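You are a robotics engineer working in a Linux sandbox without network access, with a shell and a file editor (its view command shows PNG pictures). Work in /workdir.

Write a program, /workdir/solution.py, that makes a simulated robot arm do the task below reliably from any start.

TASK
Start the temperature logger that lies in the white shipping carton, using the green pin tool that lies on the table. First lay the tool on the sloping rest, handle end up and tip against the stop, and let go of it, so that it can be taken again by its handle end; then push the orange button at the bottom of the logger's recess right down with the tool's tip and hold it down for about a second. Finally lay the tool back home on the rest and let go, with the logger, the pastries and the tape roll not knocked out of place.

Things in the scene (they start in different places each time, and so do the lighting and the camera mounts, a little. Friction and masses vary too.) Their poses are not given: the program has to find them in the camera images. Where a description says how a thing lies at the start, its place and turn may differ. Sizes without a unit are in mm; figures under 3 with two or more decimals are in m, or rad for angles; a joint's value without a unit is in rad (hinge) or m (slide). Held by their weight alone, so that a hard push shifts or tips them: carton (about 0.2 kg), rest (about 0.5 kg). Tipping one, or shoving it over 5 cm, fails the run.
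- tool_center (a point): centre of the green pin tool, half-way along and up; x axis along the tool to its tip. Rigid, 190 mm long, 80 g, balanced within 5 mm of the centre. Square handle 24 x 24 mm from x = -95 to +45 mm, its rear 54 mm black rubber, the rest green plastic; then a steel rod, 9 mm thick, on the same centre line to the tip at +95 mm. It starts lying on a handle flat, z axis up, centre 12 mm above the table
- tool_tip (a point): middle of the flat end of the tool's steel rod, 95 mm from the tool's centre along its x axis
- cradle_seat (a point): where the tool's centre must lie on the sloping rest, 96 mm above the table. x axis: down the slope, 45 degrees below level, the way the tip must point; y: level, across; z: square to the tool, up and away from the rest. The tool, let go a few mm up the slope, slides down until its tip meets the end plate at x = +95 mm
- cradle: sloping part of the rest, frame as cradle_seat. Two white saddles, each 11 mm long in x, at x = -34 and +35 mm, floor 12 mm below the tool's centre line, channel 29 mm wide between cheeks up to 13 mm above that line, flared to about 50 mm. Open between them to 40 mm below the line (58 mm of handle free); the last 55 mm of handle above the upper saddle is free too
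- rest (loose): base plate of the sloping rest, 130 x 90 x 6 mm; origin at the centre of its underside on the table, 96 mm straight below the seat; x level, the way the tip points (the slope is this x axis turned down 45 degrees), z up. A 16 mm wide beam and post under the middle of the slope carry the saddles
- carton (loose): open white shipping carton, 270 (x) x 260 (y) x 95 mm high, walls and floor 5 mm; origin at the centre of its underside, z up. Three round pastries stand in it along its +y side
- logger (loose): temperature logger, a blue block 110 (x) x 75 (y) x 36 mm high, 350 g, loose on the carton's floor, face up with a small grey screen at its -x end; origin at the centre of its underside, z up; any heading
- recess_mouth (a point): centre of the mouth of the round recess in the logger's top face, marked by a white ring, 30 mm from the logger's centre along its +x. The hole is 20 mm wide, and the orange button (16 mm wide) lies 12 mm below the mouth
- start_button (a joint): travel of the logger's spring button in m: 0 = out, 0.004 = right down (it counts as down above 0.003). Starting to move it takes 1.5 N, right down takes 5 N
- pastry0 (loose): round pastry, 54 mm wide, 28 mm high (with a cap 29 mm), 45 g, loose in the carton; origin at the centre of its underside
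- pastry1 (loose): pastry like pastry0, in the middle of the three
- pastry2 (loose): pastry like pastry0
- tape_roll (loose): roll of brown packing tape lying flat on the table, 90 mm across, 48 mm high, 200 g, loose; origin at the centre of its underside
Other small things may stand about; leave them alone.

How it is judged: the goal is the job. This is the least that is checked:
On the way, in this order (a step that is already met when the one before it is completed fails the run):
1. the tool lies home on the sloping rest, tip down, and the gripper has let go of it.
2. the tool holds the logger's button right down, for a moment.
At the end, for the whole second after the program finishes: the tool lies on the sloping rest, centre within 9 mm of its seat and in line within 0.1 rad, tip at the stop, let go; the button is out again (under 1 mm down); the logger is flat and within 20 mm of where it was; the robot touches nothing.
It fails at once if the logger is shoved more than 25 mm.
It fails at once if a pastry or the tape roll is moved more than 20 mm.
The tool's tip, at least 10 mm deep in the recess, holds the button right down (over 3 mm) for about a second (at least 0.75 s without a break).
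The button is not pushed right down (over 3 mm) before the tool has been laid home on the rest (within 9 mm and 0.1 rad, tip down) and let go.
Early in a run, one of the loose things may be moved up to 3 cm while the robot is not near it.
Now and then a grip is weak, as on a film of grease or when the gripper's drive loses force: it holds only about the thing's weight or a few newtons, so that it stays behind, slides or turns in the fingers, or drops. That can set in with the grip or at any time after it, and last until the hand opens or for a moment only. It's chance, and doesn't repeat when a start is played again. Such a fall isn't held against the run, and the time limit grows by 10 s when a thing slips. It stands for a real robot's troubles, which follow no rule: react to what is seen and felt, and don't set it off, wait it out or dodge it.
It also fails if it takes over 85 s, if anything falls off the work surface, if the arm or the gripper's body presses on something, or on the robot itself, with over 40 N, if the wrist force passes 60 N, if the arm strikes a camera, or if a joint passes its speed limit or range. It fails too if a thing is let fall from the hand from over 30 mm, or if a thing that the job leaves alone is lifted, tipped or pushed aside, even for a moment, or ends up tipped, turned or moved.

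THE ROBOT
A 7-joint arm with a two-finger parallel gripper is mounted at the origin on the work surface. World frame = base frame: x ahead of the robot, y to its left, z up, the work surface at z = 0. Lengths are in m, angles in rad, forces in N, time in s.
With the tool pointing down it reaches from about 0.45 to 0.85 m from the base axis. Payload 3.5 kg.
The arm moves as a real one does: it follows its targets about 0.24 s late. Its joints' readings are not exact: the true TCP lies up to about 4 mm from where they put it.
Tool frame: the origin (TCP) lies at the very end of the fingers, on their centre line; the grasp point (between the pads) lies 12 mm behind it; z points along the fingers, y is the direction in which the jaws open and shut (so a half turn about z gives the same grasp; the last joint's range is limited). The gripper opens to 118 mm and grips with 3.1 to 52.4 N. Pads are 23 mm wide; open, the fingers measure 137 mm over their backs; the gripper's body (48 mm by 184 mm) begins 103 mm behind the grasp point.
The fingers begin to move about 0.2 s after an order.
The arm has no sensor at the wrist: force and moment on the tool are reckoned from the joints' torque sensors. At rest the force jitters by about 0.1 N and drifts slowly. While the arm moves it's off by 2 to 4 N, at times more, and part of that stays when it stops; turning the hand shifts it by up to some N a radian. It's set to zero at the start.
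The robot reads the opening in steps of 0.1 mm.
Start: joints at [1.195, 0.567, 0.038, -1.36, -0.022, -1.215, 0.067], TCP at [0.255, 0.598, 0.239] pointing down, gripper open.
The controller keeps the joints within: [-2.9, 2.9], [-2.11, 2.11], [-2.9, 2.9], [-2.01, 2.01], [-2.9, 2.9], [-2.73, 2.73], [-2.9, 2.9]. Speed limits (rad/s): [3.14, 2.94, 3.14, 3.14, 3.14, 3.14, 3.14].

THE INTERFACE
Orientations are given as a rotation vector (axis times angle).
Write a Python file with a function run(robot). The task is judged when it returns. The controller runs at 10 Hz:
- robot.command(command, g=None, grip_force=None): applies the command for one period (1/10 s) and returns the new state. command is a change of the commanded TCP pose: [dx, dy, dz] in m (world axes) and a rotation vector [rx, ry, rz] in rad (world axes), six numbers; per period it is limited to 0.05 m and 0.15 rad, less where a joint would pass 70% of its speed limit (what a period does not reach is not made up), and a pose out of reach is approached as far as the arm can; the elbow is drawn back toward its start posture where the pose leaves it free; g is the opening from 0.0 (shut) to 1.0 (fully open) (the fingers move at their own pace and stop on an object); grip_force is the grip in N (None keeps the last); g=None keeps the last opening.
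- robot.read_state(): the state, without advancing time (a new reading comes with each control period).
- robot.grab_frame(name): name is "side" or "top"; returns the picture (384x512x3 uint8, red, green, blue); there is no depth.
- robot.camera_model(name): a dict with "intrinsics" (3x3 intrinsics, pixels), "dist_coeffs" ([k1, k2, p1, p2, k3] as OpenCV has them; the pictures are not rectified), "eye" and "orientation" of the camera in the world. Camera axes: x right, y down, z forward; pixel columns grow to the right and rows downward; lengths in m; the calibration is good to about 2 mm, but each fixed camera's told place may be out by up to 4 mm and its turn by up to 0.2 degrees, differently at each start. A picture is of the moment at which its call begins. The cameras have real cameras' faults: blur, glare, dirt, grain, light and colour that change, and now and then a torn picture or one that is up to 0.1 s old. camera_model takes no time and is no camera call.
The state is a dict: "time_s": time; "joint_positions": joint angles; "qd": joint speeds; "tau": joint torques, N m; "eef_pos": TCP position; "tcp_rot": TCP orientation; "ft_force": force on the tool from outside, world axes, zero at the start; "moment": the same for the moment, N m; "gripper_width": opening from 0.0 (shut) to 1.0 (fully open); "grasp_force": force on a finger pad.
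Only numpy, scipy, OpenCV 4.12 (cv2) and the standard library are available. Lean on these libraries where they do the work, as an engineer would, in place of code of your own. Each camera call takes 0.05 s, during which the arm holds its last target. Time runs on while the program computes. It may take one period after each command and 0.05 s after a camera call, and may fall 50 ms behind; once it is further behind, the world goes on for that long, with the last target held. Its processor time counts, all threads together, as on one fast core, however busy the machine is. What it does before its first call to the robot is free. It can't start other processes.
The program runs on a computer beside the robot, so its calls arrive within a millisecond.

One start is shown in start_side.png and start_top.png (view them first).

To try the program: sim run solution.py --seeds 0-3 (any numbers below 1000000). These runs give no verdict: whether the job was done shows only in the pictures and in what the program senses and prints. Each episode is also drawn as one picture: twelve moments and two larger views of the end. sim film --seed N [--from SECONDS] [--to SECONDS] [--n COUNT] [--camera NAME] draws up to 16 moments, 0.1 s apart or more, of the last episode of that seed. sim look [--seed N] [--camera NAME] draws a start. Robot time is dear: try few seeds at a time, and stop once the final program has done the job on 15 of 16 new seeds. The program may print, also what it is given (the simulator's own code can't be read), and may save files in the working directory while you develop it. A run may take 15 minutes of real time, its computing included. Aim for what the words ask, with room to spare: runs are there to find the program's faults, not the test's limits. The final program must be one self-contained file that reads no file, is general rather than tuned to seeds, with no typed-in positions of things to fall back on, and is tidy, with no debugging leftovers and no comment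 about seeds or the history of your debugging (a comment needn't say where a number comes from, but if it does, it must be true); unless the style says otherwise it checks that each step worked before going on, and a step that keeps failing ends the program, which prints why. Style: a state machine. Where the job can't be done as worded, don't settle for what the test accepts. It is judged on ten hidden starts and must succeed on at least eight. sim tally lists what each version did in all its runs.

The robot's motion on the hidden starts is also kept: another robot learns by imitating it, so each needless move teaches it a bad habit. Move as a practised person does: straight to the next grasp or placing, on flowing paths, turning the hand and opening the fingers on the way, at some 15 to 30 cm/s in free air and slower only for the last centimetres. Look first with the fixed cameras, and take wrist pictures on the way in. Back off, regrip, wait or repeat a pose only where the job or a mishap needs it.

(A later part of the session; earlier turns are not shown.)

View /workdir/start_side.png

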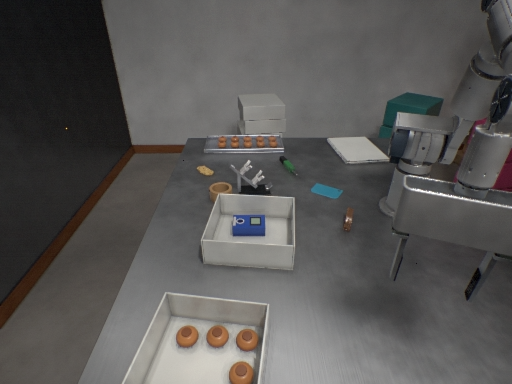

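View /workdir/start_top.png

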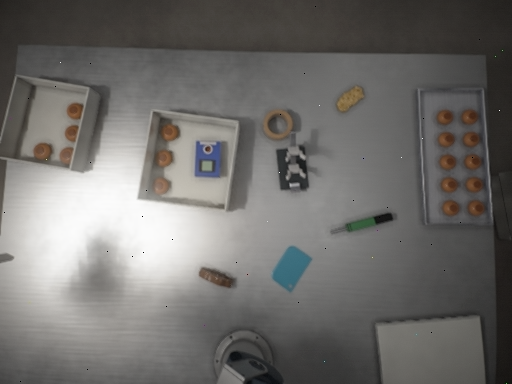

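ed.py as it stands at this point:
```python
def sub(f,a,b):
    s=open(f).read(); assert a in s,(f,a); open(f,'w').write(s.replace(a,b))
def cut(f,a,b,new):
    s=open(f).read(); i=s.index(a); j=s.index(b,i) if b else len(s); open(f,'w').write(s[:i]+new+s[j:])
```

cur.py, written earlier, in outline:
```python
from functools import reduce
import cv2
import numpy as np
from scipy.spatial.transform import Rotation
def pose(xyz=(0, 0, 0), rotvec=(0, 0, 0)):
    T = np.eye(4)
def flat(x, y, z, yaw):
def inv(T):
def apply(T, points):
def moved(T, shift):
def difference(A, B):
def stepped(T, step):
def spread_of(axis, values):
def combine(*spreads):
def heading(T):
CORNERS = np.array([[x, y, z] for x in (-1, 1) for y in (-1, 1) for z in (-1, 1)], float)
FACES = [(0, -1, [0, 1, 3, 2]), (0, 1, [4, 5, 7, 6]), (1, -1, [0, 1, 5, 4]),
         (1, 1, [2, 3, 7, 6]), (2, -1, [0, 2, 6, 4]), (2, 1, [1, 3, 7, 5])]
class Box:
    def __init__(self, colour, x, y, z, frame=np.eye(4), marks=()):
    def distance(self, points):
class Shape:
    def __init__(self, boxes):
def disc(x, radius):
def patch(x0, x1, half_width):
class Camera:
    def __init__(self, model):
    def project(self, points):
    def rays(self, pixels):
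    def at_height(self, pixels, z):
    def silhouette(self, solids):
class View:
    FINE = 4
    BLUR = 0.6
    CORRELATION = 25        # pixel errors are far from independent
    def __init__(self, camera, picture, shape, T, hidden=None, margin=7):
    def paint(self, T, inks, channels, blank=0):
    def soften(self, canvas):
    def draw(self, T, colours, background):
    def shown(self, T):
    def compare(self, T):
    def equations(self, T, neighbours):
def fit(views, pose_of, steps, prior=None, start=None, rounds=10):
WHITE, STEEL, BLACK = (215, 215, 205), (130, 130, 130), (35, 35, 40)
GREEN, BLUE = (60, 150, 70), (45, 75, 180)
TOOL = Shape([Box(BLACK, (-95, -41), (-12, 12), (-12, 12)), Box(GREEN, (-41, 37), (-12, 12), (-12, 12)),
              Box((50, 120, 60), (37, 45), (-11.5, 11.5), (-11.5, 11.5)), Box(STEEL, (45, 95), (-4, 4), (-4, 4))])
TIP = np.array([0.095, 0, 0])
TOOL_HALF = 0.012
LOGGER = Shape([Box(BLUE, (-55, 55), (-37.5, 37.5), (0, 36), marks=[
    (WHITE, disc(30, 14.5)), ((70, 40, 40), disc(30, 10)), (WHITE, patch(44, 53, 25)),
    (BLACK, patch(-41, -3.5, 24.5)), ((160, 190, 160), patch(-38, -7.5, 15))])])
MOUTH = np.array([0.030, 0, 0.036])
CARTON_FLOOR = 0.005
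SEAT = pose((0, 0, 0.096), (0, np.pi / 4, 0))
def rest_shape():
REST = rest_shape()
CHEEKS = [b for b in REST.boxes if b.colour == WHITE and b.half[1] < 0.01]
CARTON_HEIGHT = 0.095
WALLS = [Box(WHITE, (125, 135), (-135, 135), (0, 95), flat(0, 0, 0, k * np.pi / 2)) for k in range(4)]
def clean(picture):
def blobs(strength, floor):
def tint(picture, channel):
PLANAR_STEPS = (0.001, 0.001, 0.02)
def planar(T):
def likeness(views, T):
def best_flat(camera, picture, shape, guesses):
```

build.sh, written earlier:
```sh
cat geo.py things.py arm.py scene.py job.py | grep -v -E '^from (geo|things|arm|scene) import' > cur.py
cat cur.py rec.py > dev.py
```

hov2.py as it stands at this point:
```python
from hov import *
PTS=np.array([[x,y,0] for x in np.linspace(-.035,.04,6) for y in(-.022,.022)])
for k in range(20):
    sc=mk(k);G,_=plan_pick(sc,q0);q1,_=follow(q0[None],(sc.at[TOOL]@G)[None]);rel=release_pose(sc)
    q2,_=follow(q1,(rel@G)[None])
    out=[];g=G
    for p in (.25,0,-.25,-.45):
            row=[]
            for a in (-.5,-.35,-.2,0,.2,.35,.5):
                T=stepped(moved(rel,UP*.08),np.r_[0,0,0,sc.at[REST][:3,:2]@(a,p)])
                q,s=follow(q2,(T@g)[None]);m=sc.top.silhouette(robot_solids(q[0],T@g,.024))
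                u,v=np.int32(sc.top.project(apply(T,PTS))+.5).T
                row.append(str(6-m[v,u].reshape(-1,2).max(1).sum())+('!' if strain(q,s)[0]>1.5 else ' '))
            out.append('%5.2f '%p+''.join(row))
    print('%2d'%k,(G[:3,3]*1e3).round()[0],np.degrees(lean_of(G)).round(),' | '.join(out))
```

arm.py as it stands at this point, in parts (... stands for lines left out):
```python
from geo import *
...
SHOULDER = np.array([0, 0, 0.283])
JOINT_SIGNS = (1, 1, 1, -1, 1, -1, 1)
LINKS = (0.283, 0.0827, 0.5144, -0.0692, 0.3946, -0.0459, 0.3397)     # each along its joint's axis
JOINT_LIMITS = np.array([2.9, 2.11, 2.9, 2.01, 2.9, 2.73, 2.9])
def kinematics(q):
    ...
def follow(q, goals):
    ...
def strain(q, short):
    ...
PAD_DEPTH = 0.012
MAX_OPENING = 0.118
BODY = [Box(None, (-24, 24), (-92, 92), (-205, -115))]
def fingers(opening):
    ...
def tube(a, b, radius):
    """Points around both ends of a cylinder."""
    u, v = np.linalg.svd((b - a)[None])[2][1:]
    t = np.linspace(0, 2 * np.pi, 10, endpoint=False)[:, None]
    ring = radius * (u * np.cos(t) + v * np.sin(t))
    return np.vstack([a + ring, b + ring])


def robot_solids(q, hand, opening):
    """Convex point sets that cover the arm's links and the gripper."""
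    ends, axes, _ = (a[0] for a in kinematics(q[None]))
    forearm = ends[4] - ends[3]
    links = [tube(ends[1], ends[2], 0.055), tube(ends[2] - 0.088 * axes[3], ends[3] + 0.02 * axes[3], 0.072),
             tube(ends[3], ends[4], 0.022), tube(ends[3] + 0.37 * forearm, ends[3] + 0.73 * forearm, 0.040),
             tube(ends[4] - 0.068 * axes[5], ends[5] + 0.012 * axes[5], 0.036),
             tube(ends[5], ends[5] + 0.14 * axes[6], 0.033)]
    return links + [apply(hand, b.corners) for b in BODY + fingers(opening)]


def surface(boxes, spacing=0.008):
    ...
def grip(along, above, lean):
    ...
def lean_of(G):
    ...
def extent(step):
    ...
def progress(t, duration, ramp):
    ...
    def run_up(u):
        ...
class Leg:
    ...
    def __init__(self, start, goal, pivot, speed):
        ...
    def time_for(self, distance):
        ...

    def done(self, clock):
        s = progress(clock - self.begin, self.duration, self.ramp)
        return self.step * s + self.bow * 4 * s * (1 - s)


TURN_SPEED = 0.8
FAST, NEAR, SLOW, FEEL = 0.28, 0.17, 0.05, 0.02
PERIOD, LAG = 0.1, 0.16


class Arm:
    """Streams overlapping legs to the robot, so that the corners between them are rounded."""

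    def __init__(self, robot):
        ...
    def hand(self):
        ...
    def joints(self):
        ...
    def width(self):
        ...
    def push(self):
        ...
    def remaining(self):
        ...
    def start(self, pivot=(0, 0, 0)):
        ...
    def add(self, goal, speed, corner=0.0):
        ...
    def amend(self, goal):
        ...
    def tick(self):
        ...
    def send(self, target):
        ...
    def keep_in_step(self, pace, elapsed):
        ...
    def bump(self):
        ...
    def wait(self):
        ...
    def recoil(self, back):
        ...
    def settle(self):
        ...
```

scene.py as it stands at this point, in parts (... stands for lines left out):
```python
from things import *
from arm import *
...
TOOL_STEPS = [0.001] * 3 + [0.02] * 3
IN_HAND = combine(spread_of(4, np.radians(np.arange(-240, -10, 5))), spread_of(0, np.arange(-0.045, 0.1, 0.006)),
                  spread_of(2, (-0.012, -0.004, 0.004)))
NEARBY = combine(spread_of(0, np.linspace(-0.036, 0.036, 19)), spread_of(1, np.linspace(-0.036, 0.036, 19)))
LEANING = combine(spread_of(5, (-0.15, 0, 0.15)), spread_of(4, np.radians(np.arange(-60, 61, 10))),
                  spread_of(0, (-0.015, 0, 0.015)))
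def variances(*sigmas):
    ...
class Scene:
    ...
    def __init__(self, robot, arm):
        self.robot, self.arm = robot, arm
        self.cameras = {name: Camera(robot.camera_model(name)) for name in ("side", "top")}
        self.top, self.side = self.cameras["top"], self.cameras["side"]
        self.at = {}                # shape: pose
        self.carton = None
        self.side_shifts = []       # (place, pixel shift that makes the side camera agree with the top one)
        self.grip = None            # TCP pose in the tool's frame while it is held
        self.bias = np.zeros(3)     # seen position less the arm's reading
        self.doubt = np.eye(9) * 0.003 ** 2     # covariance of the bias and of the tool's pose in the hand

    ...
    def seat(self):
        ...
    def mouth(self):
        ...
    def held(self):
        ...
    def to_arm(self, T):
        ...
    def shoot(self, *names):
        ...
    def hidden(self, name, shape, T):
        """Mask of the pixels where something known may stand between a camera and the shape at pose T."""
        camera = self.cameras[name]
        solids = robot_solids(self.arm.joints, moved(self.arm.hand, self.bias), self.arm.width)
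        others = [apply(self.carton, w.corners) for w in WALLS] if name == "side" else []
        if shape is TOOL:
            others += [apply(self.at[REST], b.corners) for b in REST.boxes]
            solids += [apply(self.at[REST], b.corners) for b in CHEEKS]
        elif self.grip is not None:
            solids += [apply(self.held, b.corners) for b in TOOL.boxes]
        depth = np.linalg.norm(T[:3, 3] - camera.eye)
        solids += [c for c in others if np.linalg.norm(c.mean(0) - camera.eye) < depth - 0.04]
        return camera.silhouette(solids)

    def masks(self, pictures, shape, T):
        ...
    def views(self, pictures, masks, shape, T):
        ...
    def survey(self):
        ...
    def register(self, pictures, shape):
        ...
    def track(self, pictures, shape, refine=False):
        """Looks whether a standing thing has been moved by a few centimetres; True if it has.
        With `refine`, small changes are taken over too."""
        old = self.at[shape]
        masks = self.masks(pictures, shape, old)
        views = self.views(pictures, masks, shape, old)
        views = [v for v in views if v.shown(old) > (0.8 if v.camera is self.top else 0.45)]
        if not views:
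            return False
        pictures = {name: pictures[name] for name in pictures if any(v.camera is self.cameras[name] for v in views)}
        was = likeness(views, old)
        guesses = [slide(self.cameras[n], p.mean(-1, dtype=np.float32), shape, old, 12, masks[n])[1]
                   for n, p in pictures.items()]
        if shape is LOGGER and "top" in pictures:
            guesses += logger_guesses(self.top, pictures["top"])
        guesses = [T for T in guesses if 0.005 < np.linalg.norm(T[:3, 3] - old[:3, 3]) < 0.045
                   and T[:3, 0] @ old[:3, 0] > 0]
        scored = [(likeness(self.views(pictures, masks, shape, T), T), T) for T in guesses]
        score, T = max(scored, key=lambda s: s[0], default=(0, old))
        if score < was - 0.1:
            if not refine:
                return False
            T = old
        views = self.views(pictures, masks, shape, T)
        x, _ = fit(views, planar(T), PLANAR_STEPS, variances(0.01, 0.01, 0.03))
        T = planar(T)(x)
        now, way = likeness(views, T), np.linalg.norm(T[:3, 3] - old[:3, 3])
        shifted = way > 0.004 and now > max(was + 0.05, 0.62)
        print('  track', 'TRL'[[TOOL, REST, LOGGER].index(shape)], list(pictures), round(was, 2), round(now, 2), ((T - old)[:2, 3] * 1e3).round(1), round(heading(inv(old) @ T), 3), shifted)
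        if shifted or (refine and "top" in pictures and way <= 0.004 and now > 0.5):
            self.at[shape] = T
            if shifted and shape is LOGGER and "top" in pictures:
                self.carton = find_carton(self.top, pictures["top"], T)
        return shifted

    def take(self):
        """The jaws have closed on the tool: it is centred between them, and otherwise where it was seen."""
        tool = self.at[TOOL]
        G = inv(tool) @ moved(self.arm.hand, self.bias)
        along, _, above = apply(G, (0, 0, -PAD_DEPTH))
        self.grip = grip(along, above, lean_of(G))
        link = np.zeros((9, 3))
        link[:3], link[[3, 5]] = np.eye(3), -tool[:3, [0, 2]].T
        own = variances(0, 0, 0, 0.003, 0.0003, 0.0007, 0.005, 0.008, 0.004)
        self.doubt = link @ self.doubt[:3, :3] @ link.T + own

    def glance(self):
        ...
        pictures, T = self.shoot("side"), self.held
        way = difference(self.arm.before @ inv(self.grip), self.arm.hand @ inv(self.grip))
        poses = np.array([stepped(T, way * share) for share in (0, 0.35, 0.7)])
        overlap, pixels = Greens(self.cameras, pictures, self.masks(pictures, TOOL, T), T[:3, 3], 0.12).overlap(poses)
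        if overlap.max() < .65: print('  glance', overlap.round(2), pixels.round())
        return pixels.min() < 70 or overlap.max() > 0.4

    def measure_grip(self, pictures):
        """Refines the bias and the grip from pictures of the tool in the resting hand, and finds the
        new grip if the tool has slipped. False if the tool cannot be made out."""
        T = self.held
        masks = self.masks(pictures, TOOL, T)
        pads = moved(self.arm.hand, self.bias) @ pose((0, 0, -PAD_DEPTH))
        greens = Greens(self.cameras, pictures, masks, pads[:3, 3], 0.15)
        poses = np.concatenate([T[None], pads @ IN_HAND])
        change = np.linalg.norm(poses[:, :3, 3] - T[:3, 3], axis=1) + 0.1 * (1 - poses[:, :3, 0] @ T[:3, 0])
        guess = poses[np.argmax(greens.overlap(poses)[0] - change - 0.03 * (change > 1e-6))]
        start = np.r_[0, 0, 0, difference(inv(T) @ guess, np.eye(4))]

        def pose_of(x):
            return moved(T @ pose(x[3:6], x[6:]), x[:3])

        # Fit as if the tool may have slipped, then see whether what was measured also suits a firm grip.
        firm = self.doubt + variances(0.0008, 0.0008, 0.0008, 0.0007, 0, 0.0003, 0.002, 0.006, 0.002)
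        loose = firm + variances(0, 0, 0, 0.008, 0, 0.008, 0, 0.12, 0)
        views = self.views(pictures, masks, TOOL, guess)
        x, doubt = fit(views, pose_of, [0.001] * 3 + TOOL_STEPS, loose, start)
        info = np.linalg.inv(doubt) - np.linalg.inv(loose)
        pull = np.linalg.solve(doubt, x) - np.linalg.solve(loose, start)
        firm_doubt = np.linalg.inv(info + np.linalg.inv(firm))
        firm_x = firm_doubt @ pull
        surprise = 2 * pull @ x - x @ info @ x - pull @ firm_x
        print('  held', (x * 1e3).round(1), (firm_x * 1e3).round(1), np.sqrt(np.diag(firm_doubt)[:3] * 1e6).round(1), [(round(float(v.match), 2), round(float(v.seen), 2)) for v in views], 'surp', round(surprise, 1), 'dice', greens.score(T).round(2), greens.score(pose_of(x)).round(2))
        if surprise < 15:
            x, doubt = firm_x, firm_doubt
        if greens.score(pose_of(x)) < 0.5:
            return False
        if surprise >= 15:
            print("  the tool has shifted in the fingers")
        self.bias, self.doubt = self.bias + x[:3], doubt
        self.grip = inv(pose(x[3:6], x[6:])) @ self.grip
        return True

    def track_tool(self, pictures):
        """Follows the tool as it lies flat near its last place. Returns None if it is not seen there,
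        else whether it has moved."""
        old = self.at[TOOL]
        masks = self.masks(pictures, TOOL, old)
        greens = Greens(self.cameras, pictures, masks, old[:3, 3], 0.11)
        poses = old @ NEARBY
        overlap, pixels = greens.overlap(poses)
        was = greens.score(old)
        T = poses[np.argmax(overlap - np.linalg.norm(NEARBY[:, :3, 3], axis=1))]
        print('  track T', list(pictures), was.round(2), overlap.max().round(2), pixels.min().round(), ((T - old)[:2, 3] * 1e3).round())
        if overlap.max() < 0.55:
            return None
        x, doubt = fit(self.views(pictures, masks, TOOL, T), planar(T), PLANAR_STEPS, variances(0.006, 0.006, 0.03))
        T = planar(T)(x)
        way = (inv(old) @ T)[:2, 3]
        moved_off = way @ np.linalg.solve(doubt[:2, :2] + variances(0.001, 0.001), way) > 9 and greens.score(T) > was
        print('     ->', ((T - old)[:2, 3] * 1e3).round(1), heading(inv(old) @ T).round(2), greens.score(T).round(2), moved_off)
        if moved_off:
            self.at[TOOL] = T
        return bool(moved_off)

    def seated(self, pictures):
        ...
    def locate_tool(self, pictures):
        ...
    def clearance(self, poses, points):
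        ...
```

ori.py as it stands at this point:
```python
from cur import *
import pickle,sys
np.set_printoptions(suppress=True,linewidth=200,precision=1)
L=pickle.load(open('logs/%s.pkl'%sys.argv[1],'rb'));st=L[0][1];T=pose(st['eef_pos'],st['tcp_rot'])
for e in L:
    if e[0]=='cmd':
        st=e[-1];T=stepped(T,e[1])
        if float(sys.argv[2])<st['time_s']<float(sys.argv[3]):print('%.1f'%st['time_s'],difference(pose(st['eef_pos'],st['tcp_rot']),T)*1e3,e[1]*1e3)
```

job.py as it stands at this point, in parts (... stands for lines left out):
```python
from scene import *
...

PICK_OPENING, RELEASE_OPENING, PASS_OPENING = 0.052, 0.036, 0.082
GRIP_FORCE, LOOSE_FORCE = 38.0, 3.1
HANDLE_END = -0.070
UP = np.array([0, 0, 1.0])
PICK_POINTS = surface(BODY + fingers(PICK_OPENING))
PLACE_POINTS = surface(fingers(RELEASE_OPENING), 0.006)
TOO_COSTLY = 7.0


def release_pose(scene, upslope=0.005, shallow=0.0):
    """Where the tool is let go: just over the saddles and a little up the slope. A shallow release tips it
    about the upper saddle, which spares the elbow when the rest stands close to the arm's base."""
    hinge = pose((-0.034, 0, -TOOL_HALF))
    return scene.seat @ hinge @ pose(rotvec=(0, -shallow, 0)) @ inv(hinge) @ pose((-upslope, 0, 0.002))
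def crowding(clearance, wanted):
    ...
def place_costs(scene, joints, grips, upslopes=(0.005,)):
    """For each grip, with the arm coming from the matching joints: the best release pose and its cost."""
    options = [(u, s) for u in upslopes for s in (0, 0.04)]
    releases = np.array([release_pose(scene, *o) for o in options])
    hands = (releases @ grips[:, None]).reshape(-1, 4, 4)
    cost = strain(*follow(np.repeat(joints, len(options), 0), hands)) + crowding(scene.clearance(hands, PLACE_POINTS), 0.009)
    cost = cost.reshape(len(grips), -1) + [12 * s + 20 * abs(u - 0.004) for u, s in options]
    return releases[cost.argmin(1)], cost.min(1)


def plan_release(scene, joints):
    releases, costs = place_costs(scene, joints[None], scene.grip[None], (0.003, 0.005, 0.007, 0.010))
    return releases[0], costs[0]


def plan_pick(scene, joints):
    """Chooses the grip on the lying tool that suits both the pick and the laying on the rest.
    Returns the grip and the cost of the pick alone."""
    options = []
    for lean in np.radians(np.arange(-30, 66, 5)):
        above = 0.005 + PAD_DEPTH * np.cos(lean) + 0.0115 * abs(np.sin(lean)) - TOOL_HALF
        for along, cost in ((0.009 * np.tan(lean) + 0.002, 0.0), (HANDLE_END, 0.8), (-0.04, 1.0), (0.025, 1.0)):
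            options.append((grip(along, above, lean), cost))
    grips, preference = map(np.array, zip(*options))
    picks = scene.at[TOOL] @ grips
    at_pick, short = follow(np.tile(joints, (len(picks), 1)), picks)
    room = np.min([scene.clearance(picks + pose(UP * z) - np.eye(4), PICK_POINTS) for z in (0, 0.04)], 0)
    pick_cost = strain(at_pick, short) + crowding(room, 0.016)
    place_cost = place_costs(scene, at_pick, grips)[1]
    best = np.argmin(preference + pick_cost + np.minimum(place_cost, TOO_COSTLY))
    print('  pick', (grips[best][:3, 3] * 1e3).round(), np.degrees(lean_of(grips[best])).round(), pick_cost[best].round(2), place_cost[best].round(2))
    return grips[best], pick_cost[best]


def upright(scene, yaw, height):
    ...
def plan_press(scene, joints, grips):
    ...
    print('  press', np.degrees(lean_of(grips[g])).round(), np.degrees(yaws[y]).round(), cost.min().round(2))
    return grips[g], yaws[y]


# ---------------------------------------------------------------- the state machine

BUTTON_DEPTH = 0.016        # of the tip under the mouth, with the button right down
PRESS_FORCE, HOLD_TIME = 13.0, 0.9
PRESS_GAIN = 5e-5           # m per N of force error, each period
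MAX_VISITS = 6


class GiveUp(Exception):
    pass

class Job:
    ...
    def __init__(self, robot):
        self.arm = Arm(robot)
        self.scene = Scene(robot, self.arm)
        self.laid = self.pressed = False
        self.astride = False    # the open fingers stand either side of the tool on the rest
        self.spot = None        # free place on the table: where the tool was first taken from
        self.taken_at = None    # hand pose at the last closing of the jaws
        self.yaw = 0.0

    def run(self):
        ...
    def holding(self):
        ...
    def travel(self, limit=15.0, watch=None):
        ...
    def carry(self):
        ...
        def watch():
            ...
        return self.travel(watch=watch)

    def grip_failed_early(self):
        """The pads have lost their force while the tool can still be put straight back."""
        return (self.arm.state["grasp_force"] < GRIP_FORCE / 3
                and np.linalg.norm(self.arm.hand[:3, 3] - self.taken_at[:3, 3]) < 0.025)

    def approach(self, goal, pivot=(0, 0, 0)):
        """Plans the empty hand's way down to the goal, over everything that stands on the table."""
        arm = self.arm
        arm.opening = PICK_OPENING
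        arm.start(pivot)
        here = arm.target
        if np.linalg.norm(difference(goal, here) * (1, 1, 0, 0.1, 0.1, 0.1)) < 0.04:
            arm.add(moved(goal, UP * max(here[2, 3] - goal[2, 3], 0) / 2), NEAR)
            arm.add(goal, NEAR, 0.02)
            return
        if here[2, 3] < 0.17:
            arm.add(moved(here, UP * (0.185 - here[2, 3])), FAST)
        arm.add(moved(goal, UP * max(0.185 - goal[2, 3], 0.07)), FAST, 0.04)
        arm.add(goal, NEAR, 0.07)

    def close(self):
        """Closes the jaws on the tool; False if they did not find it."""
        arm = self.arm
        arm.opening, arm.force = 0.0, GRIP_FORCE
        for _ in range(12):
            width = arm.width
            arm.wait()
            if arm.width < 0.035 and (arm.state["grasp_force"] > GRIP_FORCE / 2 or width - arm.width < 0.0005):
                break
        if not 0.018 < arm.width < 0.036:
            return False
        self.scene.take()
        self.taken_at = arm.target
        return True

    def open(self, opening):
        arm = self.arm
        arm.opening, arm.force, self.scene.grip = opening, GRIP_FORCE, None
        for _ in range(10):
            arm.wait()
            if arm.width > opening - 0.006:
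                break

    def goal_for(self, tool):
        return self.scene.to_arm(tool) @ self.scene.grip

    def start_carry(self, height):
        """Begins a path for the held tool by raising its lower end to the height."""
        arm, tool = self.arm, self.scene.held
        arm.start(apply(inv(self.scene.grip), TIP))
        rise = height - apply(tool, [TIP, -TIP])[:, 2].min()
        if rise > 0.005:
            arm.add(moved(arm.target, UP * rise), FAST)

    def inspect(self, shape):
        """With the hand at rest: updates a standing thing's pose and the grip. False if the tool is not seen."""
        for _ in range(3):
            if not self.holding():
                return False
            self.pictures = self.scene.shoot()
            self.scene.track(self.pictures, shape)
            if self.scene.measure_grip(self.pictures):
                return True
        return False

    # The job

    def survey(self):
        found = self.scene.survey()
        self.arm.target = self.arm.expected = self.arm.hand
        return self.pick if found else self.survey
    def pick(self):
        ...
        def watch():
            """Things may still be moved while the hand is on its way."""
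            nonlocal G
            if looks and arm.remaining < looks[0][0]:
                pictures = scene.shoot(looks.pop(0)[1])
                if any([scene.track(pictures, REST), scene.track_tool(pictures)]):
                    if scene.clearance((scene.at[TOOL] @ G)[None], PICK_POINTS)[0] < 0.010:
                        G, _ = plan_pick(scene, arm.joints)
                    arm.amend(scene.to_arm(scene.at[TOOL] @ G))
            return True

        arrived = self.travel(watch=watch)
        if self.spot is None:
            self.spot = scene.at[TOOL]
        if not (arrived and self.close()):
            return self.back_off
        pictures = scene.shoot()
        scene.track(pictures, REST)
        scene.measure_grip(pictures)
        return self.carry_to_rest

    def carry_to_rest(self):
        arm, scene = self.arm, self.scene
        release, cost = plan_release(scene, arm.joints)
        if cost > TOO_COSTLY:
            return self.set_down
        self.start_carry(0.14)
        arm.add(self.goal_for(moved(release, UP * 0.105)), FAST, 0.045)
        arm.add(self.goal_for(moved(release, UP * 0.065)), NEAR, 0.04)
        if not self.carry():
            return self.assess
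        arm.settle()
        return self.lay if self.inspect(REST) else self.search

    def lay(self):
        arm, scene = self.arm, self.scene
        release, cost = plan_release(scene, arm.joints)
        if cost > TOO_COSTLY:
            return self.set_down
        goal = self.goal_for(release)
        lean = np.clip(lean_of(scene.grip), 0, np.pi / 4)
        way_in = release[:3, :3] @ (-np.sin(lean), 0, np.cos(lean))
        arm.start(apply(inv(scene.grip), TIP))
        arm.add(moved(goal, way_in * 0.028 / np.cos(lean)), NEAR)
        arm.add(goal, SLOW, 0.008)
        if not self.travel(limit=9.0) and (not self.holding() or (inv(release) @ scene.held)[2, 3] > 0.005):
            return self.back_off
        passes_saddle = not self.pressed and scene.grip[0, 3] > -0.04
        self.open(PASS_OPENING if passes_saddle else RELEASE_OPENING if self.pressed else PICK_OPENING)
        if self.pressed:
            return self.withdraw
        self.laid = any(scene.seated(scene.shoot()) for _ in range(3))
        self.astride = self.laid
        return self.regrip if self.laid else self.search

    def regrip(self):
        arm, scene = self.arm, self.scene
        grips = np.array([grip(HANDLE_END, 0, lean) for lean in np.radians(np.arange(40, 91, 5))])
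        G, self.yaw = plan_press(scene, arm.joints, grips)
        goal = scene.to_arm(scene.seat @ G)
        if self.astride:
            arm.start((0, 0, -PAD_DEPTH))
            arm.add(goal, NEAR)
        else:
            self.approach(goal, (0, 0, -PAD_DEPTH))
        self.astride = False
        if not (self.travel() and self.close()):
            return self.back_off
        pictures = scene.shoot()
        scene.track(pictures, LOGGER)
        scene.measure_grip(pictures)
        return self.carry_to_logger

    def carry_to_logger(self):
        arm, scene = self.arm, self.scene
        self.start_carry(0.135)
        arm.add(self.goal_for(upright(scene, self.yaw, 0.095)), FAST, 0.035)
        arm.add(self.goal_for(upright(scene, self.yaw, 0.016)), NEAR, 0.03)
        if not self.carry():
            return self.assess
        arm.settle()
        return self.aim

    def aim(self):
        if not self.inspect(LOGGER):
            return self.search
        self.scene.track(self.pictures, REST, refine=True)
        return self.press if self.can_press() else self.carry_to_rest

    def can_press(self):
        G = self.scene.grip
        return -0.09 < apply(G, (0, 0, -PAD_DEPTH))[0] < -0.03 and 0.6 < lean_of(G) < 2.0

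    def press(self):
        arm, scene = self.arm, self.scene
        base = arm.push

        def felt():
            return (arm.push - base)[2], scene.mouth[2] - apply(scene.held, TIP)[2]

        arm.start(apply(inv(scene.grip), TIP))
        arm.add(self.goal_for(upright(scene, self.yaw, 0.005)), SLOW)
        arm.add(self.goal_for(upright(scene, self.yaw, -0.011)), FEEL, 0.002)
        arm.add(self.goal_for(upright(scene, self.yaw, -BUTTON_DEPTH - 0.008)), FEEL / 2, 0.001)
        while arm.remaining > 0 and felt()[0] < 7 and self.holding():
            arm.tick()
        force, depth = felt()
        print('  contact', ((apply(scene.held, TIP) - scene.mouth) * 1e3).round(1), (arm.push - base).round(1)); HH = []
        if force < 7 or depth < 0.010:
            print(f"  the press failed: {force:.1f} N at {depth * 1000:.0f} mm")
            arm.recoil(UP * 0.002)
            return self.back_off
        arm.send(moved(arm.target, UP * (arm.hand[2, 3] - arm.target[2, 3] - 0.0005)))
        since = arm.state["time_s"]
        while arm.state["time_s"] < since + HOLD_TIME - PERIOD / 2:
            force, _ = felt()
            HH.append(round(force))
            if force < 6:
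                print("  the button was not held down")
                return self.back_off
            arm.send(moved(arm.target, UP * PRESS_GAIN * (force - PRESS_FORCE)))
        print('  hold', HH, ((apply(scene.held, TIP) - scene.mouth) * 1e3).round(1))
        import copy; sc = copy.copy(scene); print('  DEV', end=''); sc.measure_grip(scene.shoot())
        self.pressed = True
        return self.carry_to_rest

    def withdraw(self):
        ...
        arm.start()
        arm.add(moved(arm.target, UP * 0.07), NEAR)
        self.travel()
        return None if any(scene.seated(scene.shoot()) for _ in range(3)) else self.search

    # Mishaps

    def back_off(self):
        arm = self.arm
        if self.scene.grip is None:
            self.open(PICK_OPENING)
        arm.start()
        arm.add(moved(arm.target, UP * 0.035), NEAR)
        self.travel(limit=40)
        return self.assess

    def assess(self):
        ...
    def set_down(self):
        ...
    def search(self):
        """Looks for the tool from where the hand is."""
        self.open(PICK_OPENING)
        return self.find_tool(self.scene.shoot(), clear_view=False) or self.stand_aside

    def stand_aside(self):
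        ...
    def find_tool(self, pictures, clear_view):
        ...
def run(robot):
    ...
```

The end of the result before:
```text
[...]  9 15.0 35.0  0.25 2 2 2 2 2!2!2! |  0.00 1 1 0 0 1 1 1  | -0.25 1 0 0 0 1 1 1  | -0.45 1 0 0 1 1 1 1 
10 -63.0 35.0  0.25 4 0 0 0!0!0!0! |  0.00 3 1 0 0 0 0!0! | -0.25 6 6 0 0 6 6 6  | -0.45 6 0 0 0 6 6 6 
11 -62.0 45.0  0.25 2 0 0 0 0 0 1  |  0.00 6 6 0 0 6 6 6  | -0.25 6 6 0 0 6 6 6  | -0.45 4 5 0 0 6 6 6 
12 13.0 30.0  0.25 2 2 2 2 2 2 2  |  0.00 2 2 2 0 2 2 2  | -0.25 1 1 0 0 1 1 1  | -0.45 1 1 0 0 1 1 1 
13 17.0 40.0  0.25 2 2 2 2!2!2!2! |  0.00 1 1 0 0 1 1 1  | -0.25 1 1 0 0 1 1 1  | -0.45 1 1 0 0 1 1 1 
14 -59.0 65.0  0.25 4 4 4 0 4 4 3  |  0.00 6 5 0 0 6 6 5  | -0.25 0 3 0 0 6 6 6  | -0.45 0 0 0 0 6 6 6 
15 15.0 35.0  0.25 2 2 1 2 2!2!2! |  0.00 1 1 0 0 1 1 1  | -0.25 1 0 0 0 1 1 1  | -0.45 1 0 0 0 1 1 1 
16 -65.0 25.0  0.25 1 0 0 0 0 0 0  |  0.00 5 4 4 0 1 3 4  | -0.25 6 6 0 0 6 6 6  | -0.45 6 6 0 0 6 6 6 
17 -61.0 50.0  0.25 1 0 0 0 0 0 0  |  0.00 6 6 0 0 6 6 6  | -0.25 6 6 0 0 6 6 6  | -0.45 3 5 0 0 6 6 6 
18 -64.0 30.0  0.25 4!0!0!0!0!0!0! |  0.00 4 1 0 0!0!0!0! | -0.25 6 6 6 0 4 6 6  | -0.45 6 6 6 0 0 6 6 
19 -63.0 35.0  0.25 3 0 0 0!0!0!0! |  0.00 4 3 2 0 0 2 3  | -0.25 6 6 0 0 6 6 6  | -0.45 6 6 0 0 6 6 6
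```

```bash
cd /workdir && export OPENBLAS_NUM_THREADS=1 && sed -i 's/np.linspace(-.035,.04,6)/np.linspace(-.09,.04,9)/; s/str(6-m/str(9-m/' hov2.py && python hov2.py | grep -v -E '^  (pick|press)' | grep -v -- ' -6'
```

```text
 2 15.0 35.0  0.25 6 6 5 5 5!5!5! |  0.00 4 5 0 2 4 5 5  | -0.25 1 2 0 0 1 2 2  | -0.45 1 1 0 0 1 1 1 
 3 15.0 35.0  0.25 5 5!5!5!6!6!5! |  0.00 5 5 1 5 5 5 5  | -0.25 2 1 0 0 1 3 2  | -0.45 1 1 0 0 1 1 1 
 4 17.0 40.0  0.25 6 5 6!6!6 6 6  |  0.00 3 0 1 1 3 3 3  | -0.25 1 1 0 0 1 1 1  | -0.45 1 1 0 0 1 1 1 
 8 13.0 30.0  0.25 5 5 5 5 5 5 5  |  0.00 5 3 2 5 5 5 5  | -0.25 2 1 0 0 1 3 2  | -0.45 1 1 0 0 1 1 1 
 9 15.0 35.0  0.25 5 5 5 5 5!6!6! |  0.00 4 2 0 2 4 5 5  | -0.25 1 1 0 0 1 2 2  | -0.45 1 0 0 1 1 1 1 
12 13.0 30.0  0.25 5 5 5 5 5 5 5  |  0.00 5 5 5 1 6 5 5  | -0.25 3 3 2 0 1 1 3  | -0.45 1 1 0 0 1 1 1 
13 17.0 40.0  0.25 6 6 6 5!5!6!6! |  0.00 4 5 0 3 4 5 5  | -0.25 1 2 0 0 1 2 2  | -0.45 1 1 0 0 1 1 1 
14 -59.0 65.0  0.25 4 3 4 0 3 4 3  |  0.00 5 5 0 0 5 5 5  | -0.25 0 4 0 0 5 6 6  | -0.45 0 0 0 0 6 6 6 
15 15.0 35.0  0.25 5 5 4 5 5!5!6! |  0.00 4 0 0 2 4 4 4  | -0.25 1 1 0 0 1 2 2  | -0.45 1 0 0 0 1 1 1
```

```bash
cd /workdir && export OPENBLAS_NUM_THREADS=1 && python - <<'E'
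from ed import *
sub('arm.py','def robot_solids(q, hand, opening):','def robot_solids(q, opening):')
sub('arm.py','''    ends, axes, _ = (a[0] for a in kinematics(q[None]))
    forearm''','''    ends, axes, R = (a[0] for a in kinematics(q[None]))
    forearm''')
sub('arm.py','[apply(hand, b.corners) for b in BODY + fingers(opening)]','[ends[6] + b.corners @ R.T for b in BODY + fingers(opening)]')
sub('arm.py','''    u, v = np.linalg.svd((b - a)[None])[2][1:]
    t = np.linspace(0, 2 * np.pi, 10, endpoint=False)[:, None]
    ring = radius * (u * np.cos(t) + v * np.sin(t))
''','''    ring = disc(0, radius) @ np.linalg.svd((b - a)[None])[2][1:]
''')
sub('scene.py','solids = robot_solids(self.arm.joints, moved(self.arm.hand, self.bias), self.arm.width)','solids = [s + self.bias for s in robot_solids(self.arm.joints, self.arm.width)]')
sub('scene.py','''        elif self.grip is not None:
            solids += [apply(self.held, b.corners) for b in TOOL.boxes]
''','''        elif self.grip is not None:
            solids += [apply(self.held, b.corners) for b in TOOL.boxes]
        elif self.at[TOOL][2, 3] > 0.05:
            solids += [apply(self.at[TOOL], b.corners) for b in TOOL.boxes]
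''')
E
cat > har.py <<'E'
from cur import *
import pickle
np.set_printoptions(precision=3,suppress=True,linewidth=200)
def scene_at(i,t):
    L=pickle.load(open('logs/%s.pkl'%i,'rb'));fr=[];st=None
    for e in L:
        if e[0] in('cmd','state'):st=e[-1]
        if e[0]=='frame':fr.append((e[1],e[2],st))
    first=iter(fr)
    class Rb:
        def camera_model(s,n):return [e[2] for e in L if e[0]=='model' and e[1]==n][0]
        def grab_frame(s,n):return next(first)[1]
        def read_state(s):return L[0][1]
    r=Rb();a=Arm(r);sc=Scene(r,a);sc.survey()
    def at(t):
        P={}
        for n in('side','top'):
            f=min((f for f in fr if f[0]==n),key=lambda f:abs(f[2]['time_s']-t))
            if abs(f[2]['time_s']-t)<.35:P[n]=clean(f[1]);a.state=f[2]
        return P
    sc.when=at;sc.times=[(f[0][0],round(f[2]['time_s'],1)) for f in fr]
    return sc,at(t)
E
sh build.sh; cat > sh1.py <<'E'
from har import *
for i,pre,ts in((15106,[6.2],[12.0]),(15106,[6.2,17.5],[27.0]),(44492,[6.2,16.2],[25.2]),(44492,[6.2],[10.8]),(65431,[6],[10.7,25.5]),(88097,[6],[10.6,25])):
    sc,_=scene_at(i,0)
    for t in pre: sc.track(sc.when(t),REST)
    for t in ts:
        t=min((x[1] for x in sc.times if x[0]=='t'),key=lambda x:abs(x-t))
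        P=sc.when(t);old=sc.at[REST];sc.at[TOOL]=sc.seat
        m=sc.masks(P,REST,old);V=sc.views(P,m,REST,old)
        print(i,t,[round(v.shown(old),2) for v in V],round(likeness(V,old),2))
        sc.track({'side':P['side']},REST,refine=True);sc.at[REST]=old
E
python sh1.py | grep -v shifts; python - <<'E'
from cur import *
import pickle
L=pickle.load(open('logs/15106.pkl','rb'))
print(max(np.abs(kinematics(e[3]['joint_positions'][None])[0][0,6]-e[3]['eef_pos']).max() for e in L if e[0]=='cmd'))
E
```

```text
15106 12.0 [np.float32(0.79)] 0.62
  track R ['side'] 0.62 0.82 [12.7  9.4] -0.037 True
  track R ['side', 'top'] 0.5 0.83 [12.8 10.9] -0.084 True
15106 27.0 [np.float32(0.78), np.float32(0.53)] 0.37
  track R ['side'] 0.66 0.85 [14.7  4.3] -0.054 True
44492 25.2 [np.float32(0.66)] 0.6
  track R ['side'] 0.6 0.94 [15.5 -4.7] 0.051 True
44492 10.8 [np.float32(0.65), np.float32(0.17)] 0.84
  track R ['side'] 0.89 0.89 [-0.4 -0.6] -0.009 False
65431 10.8 [np.float32(0.79)] 0.86
  track R ['side'] 0.86 0.87 [0.6 1.1] 0.008 False
65431 25.2 [np.float32(0.79)] 0.86
  track R ['side'] 0.86 0.87 [1.2 2.1] 0.003 False
  track R ['side', 'top'] 0.47 0.89 [22.2  7.5] -0.004 True
88097 10.8 [np.float32(0.81)] 0.91
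  track R ['side'] 0.91 0.9 [-0.3 -1.2] 0.01 False
88097 24.8 [np.float32(0.81)] 0.92
  track R ['side'] 0.92 0.91 [-0.4 -1.1] 0.01 False
9.70529093461403e-05
```

```bash
cd /workdir && export OPENBLAS_NUM_THREADS=1 && python - <<'E'
from ed import *
sub('scene.py','''        self.doubt = np.eye(9) * 0.003 ** 2     # covariance of the bias and of the tool's pose in the hand
''','''        self.doubt = np.eye(9) * 0.0035 ** 2    # covariance of the bias and of the tool's pose in the hand
        self.measured_at = np.eye(4)            # hand pose at which the bias was last measured
        self.slips = 0              # times the tool was seen to have shifted in the present grip
''')
sub('scene.py',"(0.8 if v.camera is self.top else 0.45)]","(0.7 if v.camera is self.top else 0.45)]")
sub('scene.py',"variances(0.01, 0.01, 0.03))\n        T = planar(T)(x)\n        now","variances(0.01, 0.01, 0.06))\n        T = planar(T)(x)\n        now")
sub('scene.py',"        self.grip = grip(along, above, lean_of(G))\n","        self.grip, self.slips = grip(along, above, lean_of(G)), 0\n")
cut('scene.py','    def measure_grip','    def track_tool','''    def measure_grip(self, pictures, may_slip=True):
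        """Refines the bias and the grip from pictures of the tool in the resting hand, and finds the
        new grip if the tool has slipped. False if the tool cannot be made out."""
        T = guess = self.held
        masks = self.masks(pictures, TOOL, T)
        pads = moved(self.arm.hand, self.bias) @ pose((0, 0, -PAD_DEPTH))
        greens = Greens(self.cameras, pictures, masks, pads[:3, 3], 0.15)
        if may_slip:
            poses = np.concatenate([T[None], pads @ IN_HAND])
            change = np.linalg.norm(poses[:, :3, 3] - T[:3, 3], axis=1) + 0.1 * (1 - poses[:, :3, 0] @ T[:3, 0])
            guess = poses[np.argmax(greens.overlap(poses)[0] - change - 0.03 * (change > 1e-6))]
        start = np.r_[0, 0, 0, difference(inv(T) @ guess, np.eye(4))]

        def pose_of(x):
            return moved(T @ pose(x[3:6], x[6:]), x[:3])

        # The arm's error changes with its posture.
        wander = 0.0003 + 0.005 * min(extent(difference(self.arm.hand, self.measured_at)), 0.4)
        firm = self.doubt + variances(wander, wander, wander, 0.0007, 0, 0.0003, 0.002, 0.006, 0.002)
        loose = firm + may_slip * variances(0, 0, 0, 0.008, 0, 0.008, 0, 0.12, 0)
        # Fit as if the tool may have slipped, then see whether what was measured also suits a firm grip.
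        views = self.views(pictures, masks, TOOL, guess)
        x, doubt = fit(views, pose_of, [0.001] * 3 + TOOL_STEPS, loose, start)
        info = np.linalg.inv(doubt) - np.linalg.inv(loose)
        pull = np.linalg.solve(doubt, x) - np.linalg.solve(loose, start)
        firm_doubt = np.linalg.inv(info + np.linalg.inv(firm))
        firm_x = firm_doubt @ pull
        surprise = 2 * pull @ x - x @ info @ x - pull @ firm_x
        print('  held', (x * 1e3).round(1), (firm_x * 1e3).round(1), np.sqrt(np.diag(firm_doubt)[:3] * 1e6).round(1), [(round(float(v.match), 2), round(float(v.seen), 2)) for v in views], 'surp', round(surprise, 1), 'dice', greens.score(T).round(2), greens.score(pose_of(x)).round(2))
        slipped = may_slip and surprise > 25
        if not slipped:
            x, doubt = firm_x, firm_doubt
        if greens.score(pose_of(x)) < 0.5:
            return False
        if slipped:
            print("  the tool has shifted in the fingers")
            self.slips += 1
        self.bias, self.doubt, self.measured_at = self.bias + x[:3], doubt, self.arm.hand
        self.grip = inv(pose(x[3:6], x[6:])) @ self.grip
        return True

''')
sub('job.py','''def plan_pick(''','''def plan_hover(scene, joints, release):
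    """Tool pose just over the rest, tilted no more than it takes for the top camera to see it past the arm."""
    tilts = np.array([(roll, pitch) for roll in (0, -0.2, 0.2, -0.35, 0.35) for pitch in (0, -0.25, 0.15)])
    tools = np.array([stepped(release, np.r_[UP * HOVER, scene.at[REST][:3, :2] @ tilt]) for tilt in tilts])
    q, short = follow(np.tile(joints, (len(tools), 1)), tools @ scene.grip)
    costs = strain(q, short) / 4 + np.linalg.norm(tilts, axis=1)
    for k, tool in enumerate(tools):
        if costs[k] < costs[:k].min(initial=np.inf):
            u, v = np.clip(scene.top.project(apply(tool, FLANKS)), 0, (511, 383)).round().astype(int).T
            hidden = scene.top.silhouette(robot_solids(q[k], 2 * TOOL_HALF))[v, u].any(0).mean()
            costs[k] += 3 * max(hidden - 0.45, 0)
    print('  hover', tilts[costs.argmin()], costs.min().round(2))
    return tools[costs.argmin()]


def plan_pick(''')
sub('job.py','TOO_COSTLY = 7.0\n','''FLANKS = np.array([[(x, y, 0) for y in (-0.022, 0.022)] for x in np.linspace(-0.09, 0.04, 9)])
HOVER = 0.08
TOO_COSTLY = 7.0
''')
sub('job.py',"(HANDLE_END, 0.8), (-0.04, 1.0)","(HANDLE_END, 0.8), (-0.055, 1.0), (-0.04, 1.0)")
sub('job.py',"20 * abs(u - 0.004)","20 * abs(u - 0.005)")
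cut('job.py','    def approach','    def open','''    def approach(self, goal, pivot=(0, 0, 0)):
        """Plans the empty hand's way down to the goal, over everything that stands on the table.
        After a mishap the last centimetres are felt out."""
        arm = self.arm
        arm.opening = PICK_OPENING
        arm.start(pivot)
        here, end = arm.target, moved(goal, UP * 0.04 * self.wary)
        if np.linalg.norm(difference(goal, here) * (1, 1, 0, 0.1, 0.1, 0.1)) < 0.04:
            arm.add(moved(goal, UP * max(here[2, 3] - goal[2, 3], 0)), NEAR)
            arm.add(goal, WARY, 0.005)
            return
        if here[2, 3] < 0.17:
            arm.add(moved(here, UP * (0.185 - here[2, 3])), FAST)
        arm.add(moved(goal, UP * max(0.185 - goal[2, 3], 0.08)), FAST, 0.04)
        arm.add(end, NEAR, 0.07)
        if self.wary:
            arm.add(goal, WARY, 0.006)

    def close(self, shape):
        """Closes the jaws on the tool, with a look at a standing thing meanwhile. False if they find no tool."""
        arm, scene = self.arm, self.scene
        arm.opening, arm.force = 0.0, GRIP_FORCE
        arm.wait()
        scene.track(scene.shoot(), shape, refine=True)
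        for _ in range(12):
            width = arm.width
            arm.wait()
            if arm.width < 0.035 and (arm.state["grasp_force"] > GRIP_FORCE / 2 or width - arm.width < 0.0005):
                break
        if not 0.018 < arm.width < 0.036:
            return False
        scene.take()
        self.taken_at = arm.target
        return True

''')
sub('arm.py','FAST, NEAR, SLOW, FEEL = 0.28, 0.17, 0.05, 0.02','FAST, NEAR, SLOW, WARY, FEEL = 0.28, 0.17, 0.05, 0.035, 0.02')
sub('job.py','''        self.yaw = 0.0
''','''        self.yaw = 0.0          # turn of the hand between the rest and the logger
        self.caught = None      # poses of the rest and the hand when the handle last caught on a cheek
        self.wary = False       # there has been a mishap
''')
cut('job.py','    def inspect','    # The job','''    def inspect(self, shape):
        """With the hand at rest: updates the grip and a standing thing's pose. False if the tool is not seen."""
        for _ in range(3):
            if not self.holding():
                return False
            pictures = self.scene.shoot()
            if self.scene.measure_grip(pictures):
                self.scene.track(pictures, shape)
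                return True
        return False

''')
cut('job.py','''                if any([scene.track(pictures, REST), scene.track_tool''','    def regrip','''                if any([scene.track(pictures, REST), scene.track_tool(pictures)]):
                    if scene.clearance((scene.at[TOOL] @ G)[None], PICK_POINTS)[0] < 0.010:
                        G, _ = plan_pick(scene, arm.joints)
                    arm.amend(scene.to_arm(scene.at[TOOL] @ G))
                    if "side" in pictures:
                        looks.append((1.0, "top"))
            return True

        arrived = self.travel(9.0 if self.wary else 15.0, watch)
        if self.spot is None:
            self.spot = scene.at[TOOL]
        if not (arrived and self.close(REST)):
            return self.back_off
        scene.measure_grip(scene.shoot(), may_slip=False)
        return self.carry_to_rest

    def carry_to_rest(self):
        arm, scene = self.arm, self.scene
        release, cost = plan_release(scene, arm.joints)
        if cost > TOO_COSTLY or scene.slips > 1:
            return self.set_down
        hover, slips = plan_hover(scene, arm.joints, release), scene.slips
        self.start_carry(0.145)
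        arm.add(self.goal_for(moved(hover, UP * max(0.155 - apply(hover, TIP)[2], 0.02))), FAST, 0.045)
        arm.add(self.goal_for(hover), NEAR, 0.04)
        if not self.carry():
            return self.assess
        arm.settle()
        if not self.inspect(REST):
            return self.search
        return self.lay if scene.slips == slips else self.carry_to_rest

    def lay(self):
        arm, scene = self.arm, self.scene
        release, _ = plan_release(scene, arm.joints)
        goal = self.goal_for(release @ pose((0, self.side_step(), 0)))
        lean = np.clip(lean_of(scene.grip), 0, np.pi / 4)
        way_in = release[:3, :3] @ (-np.tan(lean), 0, 1)
        arm.start(inv(scene.grip)[:3, 3])
        arm.add(moved(goal, way_in * 0.028), NEAR)
        arm.add(goal, SLOW, 0.008)
        arrived = self.travel(limit=9.0)
        rest = scene.at[REST]
        if self.holding() and scene.track(scene.shoot("side"), REST):
            print("  the handle has caught on a cheek and pushed the rest along")
            self.caught = rest, arm.hand
            return self.back_off
        if not arrived and (not self.holding() or (inv(release) @ scene.held)[2, 3] > 0.005):
            return self.back_off
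        passes_saddle = not self.pressed and scene.grip[0, 3] > -0.04
        self.open(PASS_OPENING if passes_saddle else RELEASE_OPENING if self.pressed else PICK_OPENING)
        scene.at[TOOL] = scene.seat
        if self.pressed:
            return self.withdraw
        self.laid = self.astride = any(scene.seated(scene.shoot()) for _ in range(3))
        return self.regrip if self.laid else self.search

    def side_step(self):
        """A handle that caught on a cheek was 4 to 7 mm off the middle, on the side to which the rest turned.
        Returns how far that puts the channel from where the cameras have it."""
        if self.caught is None:
            return 0.0
        (rest, hand), scene = self.caught, self.scene
        side = np.sign(heading(inv(rest) @ scene.at[REST]))
        seen = apply(inv(scene.seat) @ moved(hand, scene.bias) @ inv(scene.grip), (-0.045, 0, 0))[1]
        print('  sidestep', side, round(seen * 1e3, 1))
        return seen - side * np.clip(side * seen, 0.004, 0.007)

''')
sub('job.py','''        if not (self.travel() and self.close()):
            return self.back_off
        pictures = scene.shoot()
        scene.track(pictures, LOGGER)
        scene.measure_grip(pictures)
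        return self.carry_to_logger
''','''        return self.carry_to_logger if self.travel() and self.close(LOGGER) else self.back_off
''')
sub('job.py',"        self.taken_at = arm.target\n","        self.taken_at, self.caught = arm.target, None\n")
sub('job.py',"upright(scene, self.yaw, 0.016)), NEAR, 0.03)","upright(scene, self.yaw, 0.028)), NEAR, 0.03)")
cut('job.py','    def aim','    def press','''    def aim(self):
        if not self.inspect(LOGGER):
            return self.search
        return self.press if self.can_press() else self.carry_to_rest

    def can_press(self):
        G = self.scene.grip
        return self.scene.slips < 2 and -0.09 < apply(G, (0, 0, -PAD_DEPTH))[0] < -0.03 and 0.6 < lean_of(G) < 2.0

''')
sub('job.py','''        import copy; sc = copy.copy(scene); print('  DEV', end=''); sc.measure_grip(scene.shoot())
''','')
sub('job.py','''        while arm.state["time_s"] < since + HOLD_TIME - PERIOD / 2:
''','''        scene.track(scene.shoot(), REST, refine=True)
        while arm.state["time_s"] < since + HOLD_TIME - PERIOD / 2:
''')
sub('job.py','PRESS_FORCE, HOLD_TIME = 13.0, 0.9\nPRESS_GAIN = 5e-5 ','PRESS_FORCE, HOLD_TIME = 12.0, 0.9\nPRESS_GAIN = 7e-5 ')
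sub('job.py','''    def back_off(self):
        arm = self.arm
''','''    def back_off(self):
        arm, self.wary = self.arm, True
''')
sub('job.py','''        self.open(PICK_OPENING)
        return self.find_tool(''','''        self.wary = True
        self.open(PICK_OPENING)
        return self.find_tool(''')
E
sh build.sh; cat > loc.py <<'E'
from har import *
import sys,time
ims=[]
for i,pre,t in((15106,[6.2,17.5],29.6),(44492,[6.2,16.2],27.7)):
    sc,_=scene_at(i,0)
    for p in pre: sc.track(sc.when(p),REST)
    P=sc.when(t);sc.at[TOOL]=sc.seat
    sc.track(P,REST,refine=True);t0=time.time();print(sc.locate_tool(P),time.time()-t0);T=sc.at[TOOL]
    print((inv(sc.seat)@T).round(3)); plan_pick(sc,sc.arm.joints)
    m=sc.masks(P,TOOL,T)
    for n,p in P.items():
        cam=sc.cameras[n];o=(cam.project(T[:3,3])-32).astype(int).clip(0,(448,320));z=7
        c=cv2.resize(p[o[1]:o[1]+64,o[0]:o[0]+64],None,fx=z,fy=z,interpolation=cv2.INTER_CUBIC)
        mm=cv2.resize(m[n][o[1]:o[1]+64,o[0]:o[0]+64],None,fx=z,fy=z,interpolation=0)
        cv2.drawContours(c,cv2.findContours(mm,cv2.RETR_LIST,cv2.CHAIN_APPROX_NONE)[0],-1,(255,255,0),1)
        for b in TOOL.boxes: cv2.polylines(c,[cv2.convexHull(np.int32((cam.project(apply(T,b.corners))-o+.5)*z-.5))],True,(255,0,0),1)
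        ims.append(c)
cv2.imwrite('a.png',np.hstack(ims)[...,::-1])
E
python loc.py
```

View /workdir/a.png

```text
  shifts [array([-0.95, -1.01]), array([-1.24, -0.43]), array([-0.78, -0.33])]
  track R ['side', 'top'] 0.5 0.83 [12.9 10.9] -0.086 True
  track R ['side'] 0.68 0.89 [14.1  4.4] -0.095 True
  located [412. -70.  48.] [-179.    3.] [(0.19, 0.59), (0.93, 0.47)] 0.77
True 0.22057676315307617
[[ 0.742  0.026 -0.67   0.058]
 [-0.037  0.999 -0.002 -0.003]
 [ 0.67   0.026  0.742 -0.01 ]
 [ 0.     0.     0.     1.   ]]
  pick [-59.   0.   3.] 65.0 3.57 0.0
  shifts [array([ 0.37, -0.04]), array([ 0.21, -0.23]), array([ 0.33, -0.18])]
  track R ['side'] 0.59 0.94 [15.4 -4.9] 0.074 True
  located [534. -98.  70.] [-179.   40.] [(0.81, 0.51), (0.91, 0.5)] 0.91
True 0.20487737655639648
[[ 0.996 -0.033 -0.087  0.047]
 [ 0.036  0.999  0.03   0.002]
 [ 0.086 -0.033  0.996  0.01 ]
 [ 0.     0.     0.     1.   ]]
  pick [-61.   0.   2.] 50.0 3.83 0.0
```

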